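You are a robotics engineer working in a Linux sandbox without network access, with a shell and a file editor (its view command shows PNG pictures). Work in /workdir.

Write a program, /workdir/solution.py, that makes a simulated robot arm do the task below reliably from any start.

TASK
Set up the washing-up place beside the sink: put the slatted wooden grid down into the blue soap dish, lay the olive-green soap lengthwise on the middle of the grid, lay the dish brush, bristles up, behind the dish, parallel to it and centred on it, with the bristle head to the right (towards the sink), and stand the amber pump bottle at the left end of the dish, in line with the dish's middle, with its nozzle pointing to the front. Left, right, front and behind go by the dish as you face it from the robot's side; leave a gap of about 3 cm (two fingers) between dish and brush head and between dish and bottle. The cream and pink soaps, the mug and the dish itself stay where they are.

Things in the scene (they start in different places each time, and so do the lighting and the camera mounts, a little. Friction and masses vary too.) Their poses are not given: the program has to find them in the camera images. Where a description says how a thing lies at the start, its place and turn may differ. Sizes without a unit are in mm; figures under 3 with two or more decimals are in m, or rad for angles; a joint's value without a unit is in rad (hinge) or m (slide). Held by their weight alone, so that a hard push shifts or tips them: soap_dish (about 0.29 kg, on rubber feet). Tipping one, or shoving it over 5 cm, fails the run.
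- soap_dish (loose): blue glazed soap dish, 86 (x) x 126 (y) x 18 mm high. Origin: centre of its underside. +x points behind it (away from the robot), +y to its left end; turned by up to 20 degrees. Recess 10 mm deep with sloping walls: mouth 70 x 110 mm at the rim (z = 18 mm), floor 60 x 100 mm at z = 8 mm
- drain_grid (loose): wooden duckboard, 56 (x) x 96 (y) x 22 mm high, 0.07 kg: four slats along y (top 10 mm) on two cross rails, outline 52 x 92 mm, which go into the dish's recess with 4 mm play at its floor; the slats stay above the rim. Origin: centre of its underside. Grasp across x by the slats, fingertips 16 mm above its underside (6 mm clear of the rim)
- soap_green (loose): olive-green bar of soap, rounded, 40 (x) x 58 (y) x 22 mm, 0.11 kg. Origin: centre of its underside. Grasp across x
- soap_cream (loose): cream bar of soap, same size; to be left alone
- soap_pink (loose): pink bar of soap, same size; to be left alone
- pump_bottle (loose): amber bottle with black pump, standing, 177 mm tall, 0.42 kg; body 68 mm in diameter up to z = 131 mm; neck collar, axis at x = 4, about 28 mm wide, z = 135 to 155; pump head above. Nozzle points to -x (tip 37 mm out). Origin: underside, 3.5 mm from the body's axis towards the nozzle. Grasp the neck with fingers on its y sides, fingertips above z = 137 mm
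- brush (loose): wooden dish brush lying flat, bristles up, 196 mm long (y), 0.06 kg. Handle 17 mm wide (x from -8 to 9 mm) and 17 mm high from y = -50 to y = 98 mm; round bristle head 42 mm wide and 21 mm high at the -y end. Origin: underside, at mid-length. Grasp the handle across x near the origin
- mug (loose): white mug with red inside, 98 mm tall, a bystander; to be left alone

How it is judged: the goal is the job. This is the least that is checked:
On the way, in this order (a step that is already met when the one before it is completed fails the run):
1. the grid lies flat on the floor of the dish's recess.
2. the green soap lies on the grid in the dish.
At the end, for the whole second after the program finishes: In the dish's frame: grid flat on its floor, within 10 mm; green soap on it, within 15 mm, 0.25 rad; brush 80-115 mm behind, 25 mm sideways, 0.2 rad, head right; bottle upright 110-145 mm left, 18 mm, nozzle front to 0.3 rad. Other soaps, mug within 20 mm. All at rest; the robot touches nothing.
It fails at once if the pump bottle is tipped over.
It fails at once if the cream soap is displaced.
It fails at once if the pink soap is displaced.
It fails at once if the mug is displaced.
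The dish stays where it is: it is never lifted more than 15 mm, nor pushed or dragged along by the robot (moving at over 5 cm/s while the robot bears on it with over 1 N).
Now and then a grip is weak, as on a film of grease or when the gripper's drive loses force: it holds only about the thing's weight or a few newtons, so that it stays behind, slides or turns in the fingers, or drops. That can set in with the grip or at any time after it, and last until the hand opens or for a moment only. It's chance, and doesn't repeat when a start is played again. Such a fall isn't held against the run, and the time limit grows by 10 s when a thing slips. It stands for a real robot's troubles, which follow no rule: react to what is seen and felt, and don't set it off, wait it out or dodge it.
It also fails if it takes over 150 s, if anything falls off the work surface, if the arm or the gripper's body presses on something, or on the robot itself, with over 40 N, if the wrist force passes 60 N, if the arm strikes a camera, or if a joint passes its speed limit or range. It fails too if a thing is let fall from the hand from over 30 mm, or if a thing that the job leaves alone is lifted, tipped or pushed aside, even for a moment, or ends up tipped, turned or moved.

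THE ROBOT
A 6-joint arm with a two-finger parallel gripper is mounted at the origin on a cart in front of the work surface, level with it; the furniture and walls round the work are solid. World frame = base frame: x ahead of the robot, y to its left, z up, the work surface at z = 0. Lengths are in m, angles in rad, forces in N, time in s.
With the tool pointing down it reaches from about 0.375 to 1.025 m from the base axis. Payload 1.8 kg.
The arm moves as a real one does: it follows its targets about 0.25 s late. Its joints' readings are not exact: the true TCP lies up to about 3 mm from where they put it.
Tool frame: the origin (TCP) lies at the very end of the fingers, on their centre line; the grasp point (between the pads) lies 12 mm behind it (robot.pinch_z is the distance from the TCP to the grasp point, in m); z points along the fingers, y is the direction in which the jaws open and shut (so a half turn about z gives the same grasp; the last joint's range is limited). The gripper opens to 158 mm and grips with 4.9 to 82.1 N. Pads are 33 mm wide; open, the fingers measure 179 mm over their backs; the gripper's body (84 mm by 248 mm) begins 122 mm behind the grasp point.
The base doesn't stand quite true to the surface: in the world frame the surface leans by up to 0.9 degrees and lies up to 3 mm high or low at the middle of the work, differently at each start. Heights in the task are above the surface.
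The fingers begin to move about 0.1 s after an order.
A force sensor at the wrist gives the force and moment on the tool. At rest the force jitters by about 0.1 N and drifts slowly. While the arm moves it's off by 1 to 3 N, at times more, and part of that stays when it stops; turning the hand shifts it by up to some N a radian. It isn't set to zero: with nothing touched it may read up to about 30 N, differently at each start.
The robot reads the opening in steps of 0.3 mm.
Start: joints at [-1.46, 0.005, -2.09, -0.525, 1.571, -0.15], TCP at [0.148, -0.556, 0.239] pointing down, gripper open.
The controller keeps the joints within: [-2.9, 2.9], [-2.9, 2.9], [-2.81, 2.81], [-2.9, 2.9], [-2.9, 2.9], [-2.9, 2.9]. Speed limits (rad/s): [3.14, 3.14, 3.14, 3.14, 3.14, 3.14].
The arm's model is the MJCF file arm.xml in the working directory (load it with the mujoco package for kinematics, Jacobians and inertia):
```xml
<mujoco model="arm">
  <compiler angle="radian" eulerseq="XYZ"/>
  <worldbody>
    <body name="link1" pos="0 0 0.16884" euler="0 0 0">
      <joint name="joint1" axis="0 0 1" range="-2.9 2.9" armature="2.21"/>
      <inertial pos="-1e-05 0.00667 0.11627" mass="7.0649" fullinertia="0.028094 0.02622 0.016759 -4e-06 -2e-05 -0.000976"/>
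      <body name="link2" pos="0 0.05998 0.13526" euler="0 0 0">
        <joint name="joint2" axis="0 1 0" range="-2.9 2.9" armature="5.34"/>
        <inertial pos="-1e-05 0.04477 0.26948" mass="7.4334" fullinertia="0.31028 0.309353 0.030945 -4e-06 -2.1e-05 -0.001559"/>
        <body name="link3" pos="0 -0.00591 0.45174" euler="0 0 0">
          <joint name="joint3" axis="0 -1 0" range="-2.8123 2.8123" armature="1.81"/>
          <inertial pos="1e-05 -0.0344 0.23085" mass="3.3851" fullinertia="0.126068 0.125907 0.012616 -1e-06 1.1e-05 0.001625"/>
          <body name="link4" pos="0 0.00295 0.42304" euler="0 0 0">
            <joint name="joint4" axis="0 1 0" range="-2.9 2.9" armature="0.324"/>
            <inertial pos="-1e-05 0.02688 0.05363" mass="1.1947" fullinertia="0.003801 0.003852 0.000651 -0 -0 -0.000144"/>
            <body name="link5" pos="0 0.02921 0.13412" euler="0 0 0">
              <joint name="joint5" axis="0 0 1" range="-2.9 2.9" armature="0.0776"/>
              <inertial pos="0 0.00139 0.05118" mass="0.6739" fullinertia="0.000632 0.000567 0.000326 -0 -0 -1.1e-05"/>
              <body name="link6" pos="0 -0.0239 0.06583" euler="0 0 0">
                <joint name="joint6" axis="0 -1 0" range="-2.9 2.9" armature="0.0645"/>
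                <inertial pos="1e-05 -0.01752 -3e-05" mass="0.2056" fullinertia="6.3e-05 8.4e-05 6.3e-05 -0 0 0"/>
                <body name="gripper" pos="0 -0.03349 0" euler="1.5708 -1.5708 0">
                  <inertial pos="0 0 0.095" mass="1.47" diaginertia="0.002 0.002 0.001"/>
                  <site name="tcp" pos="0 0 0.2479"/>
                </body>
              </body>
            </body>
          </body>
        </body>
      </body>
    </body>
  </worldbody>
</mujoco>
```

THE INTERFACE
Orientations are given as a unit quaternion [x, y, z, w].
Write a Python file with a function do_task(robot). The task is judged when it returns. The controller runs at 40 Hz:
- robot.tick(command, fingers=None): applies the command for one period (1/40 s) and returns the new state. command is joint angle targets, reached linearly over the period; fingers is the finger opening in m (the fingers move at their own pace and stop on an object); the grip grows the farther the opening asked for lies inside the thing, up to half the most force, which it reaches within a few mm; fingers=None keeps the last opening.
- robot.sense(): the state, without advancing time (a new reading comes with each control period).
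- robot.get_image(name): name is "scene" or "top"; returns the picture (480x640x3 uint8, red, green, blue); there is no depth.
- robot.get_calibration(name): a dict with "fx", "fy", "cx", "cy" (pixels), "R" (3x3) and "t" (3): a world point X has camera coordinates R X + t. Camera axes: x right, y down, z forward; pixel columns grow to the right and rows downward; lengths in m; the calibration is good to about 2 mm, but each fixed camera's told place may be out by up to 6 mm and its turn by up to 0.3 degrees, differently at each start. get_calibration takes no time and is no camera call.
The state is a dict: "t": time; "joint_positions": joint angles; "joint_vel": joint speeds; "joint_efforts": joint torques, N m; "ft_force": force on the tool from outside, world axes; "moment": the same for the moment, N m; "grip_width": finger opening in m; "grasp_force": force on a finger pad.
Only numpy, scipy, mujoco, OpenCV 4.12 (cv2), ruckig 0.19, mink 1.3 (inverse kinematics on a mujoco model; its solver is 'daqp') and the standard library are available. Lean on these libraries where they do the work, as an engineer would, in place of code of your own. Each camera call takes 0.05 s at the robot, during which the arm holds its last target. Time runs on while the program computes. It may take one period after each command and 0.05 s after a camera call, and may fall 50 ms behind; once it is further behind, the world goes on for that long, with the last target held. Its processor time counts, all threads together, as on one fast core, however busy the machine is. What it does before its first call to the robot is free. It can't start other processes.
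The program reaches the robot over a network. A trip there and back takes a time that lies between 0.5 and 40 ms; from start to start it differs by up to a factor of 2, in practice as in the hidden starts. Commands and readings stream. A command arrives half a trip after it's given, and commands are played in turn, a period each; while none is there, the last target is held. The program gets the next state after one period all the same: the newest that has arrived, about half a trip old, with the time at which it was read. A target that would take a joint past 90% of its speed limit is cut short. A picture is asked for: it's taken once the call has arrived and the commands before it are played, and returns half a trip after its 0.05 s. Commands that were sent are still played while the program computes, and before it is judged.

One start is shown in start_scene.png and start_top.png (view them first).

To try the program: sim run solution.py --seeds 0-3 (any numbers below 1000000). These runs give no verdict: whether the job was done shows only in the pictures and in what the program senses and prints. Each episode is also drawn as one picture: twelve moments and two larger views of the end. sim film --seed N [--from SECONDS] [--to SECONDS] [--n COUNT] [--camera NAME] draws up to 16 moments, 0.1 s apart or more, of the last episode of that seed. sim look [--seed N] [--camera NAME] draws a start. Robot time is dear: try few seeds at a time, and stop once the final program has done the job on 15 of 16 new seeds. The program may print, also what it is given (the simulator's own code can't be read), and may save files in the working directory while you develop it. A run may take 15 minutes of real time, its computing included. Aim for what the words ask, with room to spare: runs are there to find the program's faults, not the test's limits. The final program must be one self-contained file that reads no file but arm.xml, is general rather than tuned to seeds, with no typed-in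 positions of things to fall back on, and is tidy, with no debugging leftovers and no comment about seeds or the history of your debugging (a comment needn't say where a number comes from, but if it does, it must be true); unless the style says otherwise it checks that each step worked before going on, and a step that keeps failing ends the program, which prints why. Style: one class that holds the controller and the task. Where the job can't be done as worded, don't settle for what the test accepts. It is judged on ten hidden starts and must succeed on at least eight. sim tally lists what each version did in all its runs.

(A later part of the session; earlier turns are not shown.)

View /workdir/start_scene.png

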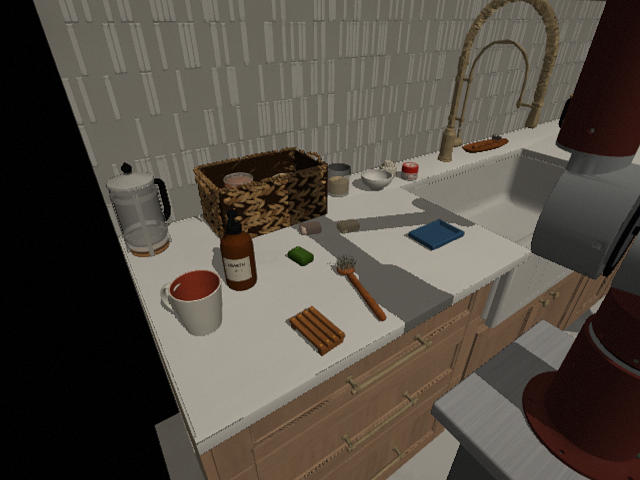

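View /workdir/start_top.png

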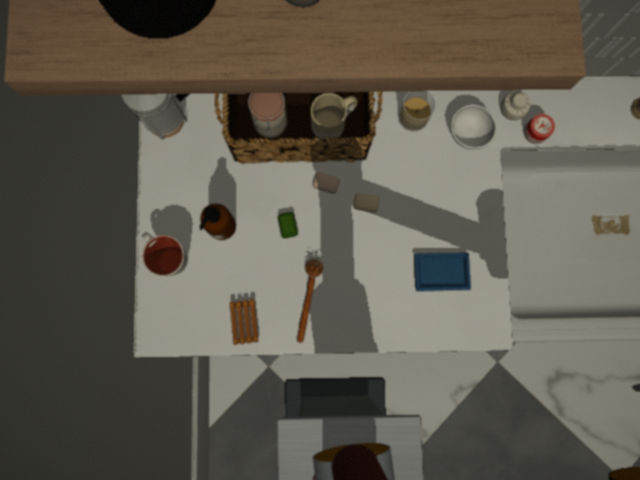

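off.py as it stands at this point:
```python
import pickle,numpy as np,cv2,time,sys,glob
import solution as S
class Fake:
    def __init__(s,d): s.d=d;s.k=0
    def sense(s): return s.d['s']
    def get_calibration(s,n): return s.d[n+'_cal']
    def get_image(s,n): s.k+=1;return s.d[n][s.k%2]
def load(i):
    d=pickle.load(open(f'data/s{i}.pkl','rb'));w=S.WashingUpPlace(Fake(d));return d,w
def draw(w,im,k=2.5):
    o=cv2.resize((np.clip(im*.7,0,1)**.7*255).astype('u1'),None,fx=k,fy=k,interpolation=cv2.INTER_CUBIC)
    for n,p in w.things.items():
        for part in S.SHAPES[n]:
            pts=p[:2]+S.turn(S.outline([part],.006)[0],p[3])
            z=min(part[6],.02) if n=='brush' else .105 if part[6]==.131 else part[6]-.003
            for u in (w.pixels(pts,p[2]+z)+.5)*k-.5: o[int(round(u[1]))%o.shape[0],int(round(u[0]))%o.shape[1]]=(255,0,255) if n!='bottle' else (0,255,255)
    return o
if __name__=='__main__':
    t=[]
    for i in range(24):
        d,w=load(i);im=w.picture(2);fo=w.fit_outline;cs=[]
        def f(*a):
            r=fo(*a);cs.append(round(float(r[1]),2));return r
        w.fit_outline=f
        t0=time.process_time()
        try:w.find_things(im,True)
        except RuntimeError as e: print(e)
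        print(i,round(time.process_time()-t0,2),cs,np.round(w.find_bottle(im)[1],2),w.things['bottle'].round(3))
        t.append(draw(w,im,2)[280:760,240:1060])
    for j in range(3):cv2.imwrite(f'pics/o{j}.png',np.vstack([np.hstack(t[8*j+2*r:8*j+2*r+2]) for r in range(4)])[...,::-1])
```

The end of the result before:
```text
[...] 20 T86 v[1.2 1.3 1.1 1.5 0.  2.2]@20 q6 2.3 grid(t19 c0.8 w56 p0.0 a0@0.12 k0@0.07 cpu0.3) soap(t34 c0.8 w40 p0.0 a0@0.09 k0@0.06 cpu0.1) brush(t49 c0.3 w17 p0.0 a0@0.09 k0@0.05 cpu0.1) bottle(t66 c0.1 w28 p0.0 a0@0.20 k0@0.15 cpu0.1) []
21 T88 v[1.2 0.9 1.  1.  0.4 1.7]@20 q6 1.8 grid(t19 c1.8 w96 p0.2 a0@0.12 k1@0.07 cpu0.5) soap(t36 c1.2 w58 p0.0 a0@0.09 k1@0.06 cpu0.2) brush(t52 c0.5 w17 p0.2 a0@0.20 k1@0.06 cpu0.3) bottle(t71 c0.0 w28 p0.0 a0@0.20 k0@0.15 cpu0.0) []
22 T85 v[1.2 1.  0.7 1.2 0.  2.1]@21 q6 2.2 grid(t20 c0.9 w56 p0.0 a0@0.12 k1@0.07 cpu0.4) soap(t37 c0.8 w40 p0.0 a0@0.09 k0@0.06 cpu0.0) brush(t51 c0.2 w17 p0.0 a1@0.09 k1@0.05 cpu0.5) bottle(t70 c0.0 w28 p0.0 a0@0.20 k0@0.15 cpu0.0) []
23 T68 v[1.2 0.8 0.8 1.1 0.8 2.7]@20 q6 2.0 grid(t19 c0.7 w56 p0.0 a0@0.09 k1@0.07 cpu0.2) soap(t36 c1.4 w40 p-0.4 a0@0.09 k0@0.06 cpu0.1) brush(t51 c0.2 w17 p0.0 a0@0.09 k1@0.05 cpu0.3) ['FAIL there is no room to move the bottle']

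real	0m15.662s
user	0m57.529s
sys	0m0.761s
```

```bash
cd /workdir; cat > gc.py <<'E'
from off import *
for i in range(24):
    d,w=load(i);w.find_things(w.picture(2),True);o=[]
    for n in('bottle','brush'):
        t=w.things[n];g=w.goal(n);b=w.load_points(n,t,np.r_[t,0,0])
        o.append((n,g[:2].round(3),round(1000*w.distances(b,np.r_[g,0,0][None],w.obstacles(list(S.GOALS)+['dish']))[0])))
    print(i,w.things['dish'].round(3),*o,w.things['pale soap 1'].round(2),w.things['pale soap 2'].round(2))
E
mv gc.py goalc.py; python goalc.py
```

```text
0 [ 0.456 -0.149  0.     0.317] ('bottle', array([ 0.417, -0.028]), 130) ('brush', array([ 0.546, -0.119]), 48) [ 0.61 -0.06  0.    0.34] [ 0.67  0.15  0.   -0.08]
1 [ 0.507 -0.264  0.    -0.341] ('bottle', array([ 0.55 , -0.145]), 141) ('brush', array([ 0.596, -0.296]), 146) [0.62 0.05 0.   2.49] [0.63 0.19 0.   0.2 ]
2 [ 0.519 -0.255  0.    -0.288] ('bottle', array([ 0.555, -0.133]), 134) ('brush', array([ 0.609, -0.282]), 137) [ 0.69  0.11  0.   -0.  ] [0.61 0.06 0.   2.63]
3 [ 0.426 -0.137  0.     0.057] ('bottle', array([ 0.419, -0.01 ]), 129) ('brush', array([ 0.52 , -0.132]), 53) [ 0.6  -0.04  0.    2.75] [0.65 0.03 0.   2.73]
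4 [ 0.523 -0.198  0.    -0.154] ('bottle', array([ 0.543, -0.072]), 119) ('brush', array([ 0.616, -0.212]), 108) [0.63 0.19 0.   0.57] [0.63 0.09 0.   0.  ]
5 [ 0.507 -0.245  0.    -0.297] ('bottle', array([ 0.544, -0.124]), 64) ('brush', array([ 0.596, -0.273]), 135) [0.67 0.07 0.   2.73] [ 0.62 -0.02  0.   -0.01]
6 [ 0.497 -0.163  0.    -0.086] ('bottle', array([ 0.508, -0.036]), 76) ('brush', array([ 0.591, -0.171]), 81) [ 0.68  0.1   0.   -0.04] [ 0.63  0.03  0.   -0.06]
7 [ 0.589 -0.249  0.    -0.193] ('bottle', array([ 0.613, -0.124]), 44) ('brush', array([ 0.681, -0.267]), 74) [ 0.64 -0.02  0.    2.99] [0.67 0.09 0.   3.07]
8 [ 0.528 -0.216  0.     0.192] ('bottle', array([ 0.504, -0.092]), 167) ('brush', array([ 0.621, -0.199]), 124) [0.67 0.08 0.   0.01] [0.67 0.21 0.   0.36]
9 [ 0.435 -0.129  0.     0.199] ('bottle', array([ 0.41 , -0.005]), 204) ('brush', array([ 0.527, -0.111]), 141) [0.61 0.19 0.   0.02] [0.66 0.07 0.   0.3 ]
10 [ 0.546 -0.277  0.    -0.248] ('bottle', array([ 0.578, -0.154]), 59) ('brush', array([ 0.638, -0.3  ]), 112) [ 0.64 -0.05  0.    2.6 ] [0.59 0.23 0.   2.89]
11 [ 0.406 -0.175  0.    -0.331] ('bottle', array([ 0.448, -0.054]), 146) ('brush', array([ 0.495, -0.205]), 157) [0.62 0.05 0.   0.25] [0.63 0.15 0.   0.1 ]
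12 [ 0.475 -0.1    0.    -0.232] ('bottle', array([0.504, 0.024]), 104) ('brush', array([ 0.566, -0.121]), 57) [0.65 0.11 0.   0.11] [ 0.67 -0.05  0.    0.04]
13 [ 0.581 -0.162  0.    -0.17 ] ('bottle', array([ 0.602, -0.037]), 6) ('brush', array([ 0.673, -0.178]), 20) [ 0.69  0.09  0.   -0.  ] [ 0.67 -0.04  0.    0.42]
14 [ 0.606 -0.204  0.     0.254] ('bottle', array([ 0.574, -0.081]), 65) ('brush', array([ 0.697, -0.18 ]), 23) [ 0.75 -0.14  0.    3.  ] [ 0.68 -0.01  0.    2.92]
15 [ 0.567 -0.284  0.    -0.322] ('bottle', array([ 0.607, -0.163]), 126) ('brush', array([ 0.656, -0.314]), 87) [0.68 0.15 0.   2.93] [0.64 0.05 0.   2.91]
16 [ 0.444 -0.25   0.    -0.096] ('bottle', array([ 0.456, -0.124]), 203) ('brush', array([ 0.537, -0.259]), 204) [0.61 0.19 0.   0.09] [ 0.66  0.06  0.   -0.09]
17 [ 0.469 -0.229  0.    -0.107] ('bottle', array([ 0.483, -0.103]), 189) ('brush', array([ 0.563, -0.239]), 171) [0.62 0.11 0.   0.36] [0.66 0.19 0.   0.21]
18 [ 0.452 -0.237  0.    -0.295] ('bottle', array([ 0.489, -0.116]), 140) ('brush', array([ 0.542, -0.265]), 149) [0.62 0.04 0.   2.75] [ 0.68 -0.03  0.    0.05]
19 [ 0.592 -0.245  0.    -0.31 ] ('bottle', array([ 0.631, -0.124]), 62) ('brush', array([ 0.682, -0.274]), 63) [0.64 0.09 0.   2.82] [ 0.65 -0.    0.   -0.09]
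20 [ 0.449 -0.29   0.     0.016] ('bottle', array([ 0.447, -0.163]), 227) ('brush', array([ 0.543, -0.288]), 215) [0.61 0.08 0.   2.87] [0.65 0.17 0.   0.34]
21 [ 0.548 -0.257  0.    -0.288] ('bottle', array([ 0.584, -0.135]), 42) ('brush', array([ 0.638, -0.284]), 108) [ 0.62 -0.04  0.    0.1 ] [ 0.63  0.07  0.   -0.  ]
22 [ 0.474 -0.157  0.     0.104] ('bottle', array([ 0.461, -0.031]), 104) ('brush', array([ 0.567, -0.148]), 68) [0.66 0.15 0.   2.74] [0.6  0.04 0.   0.33]
23 [ 0.601 -0.213  0.    -0.275] ('bottle', array([ 0.636, -0.09 ]), -9) ('brush', array([ 0.692, -0.238]), 41) [ 0.68 -0.08  0.    3.03] [0.66 0.11 0.   2.7 ]
```

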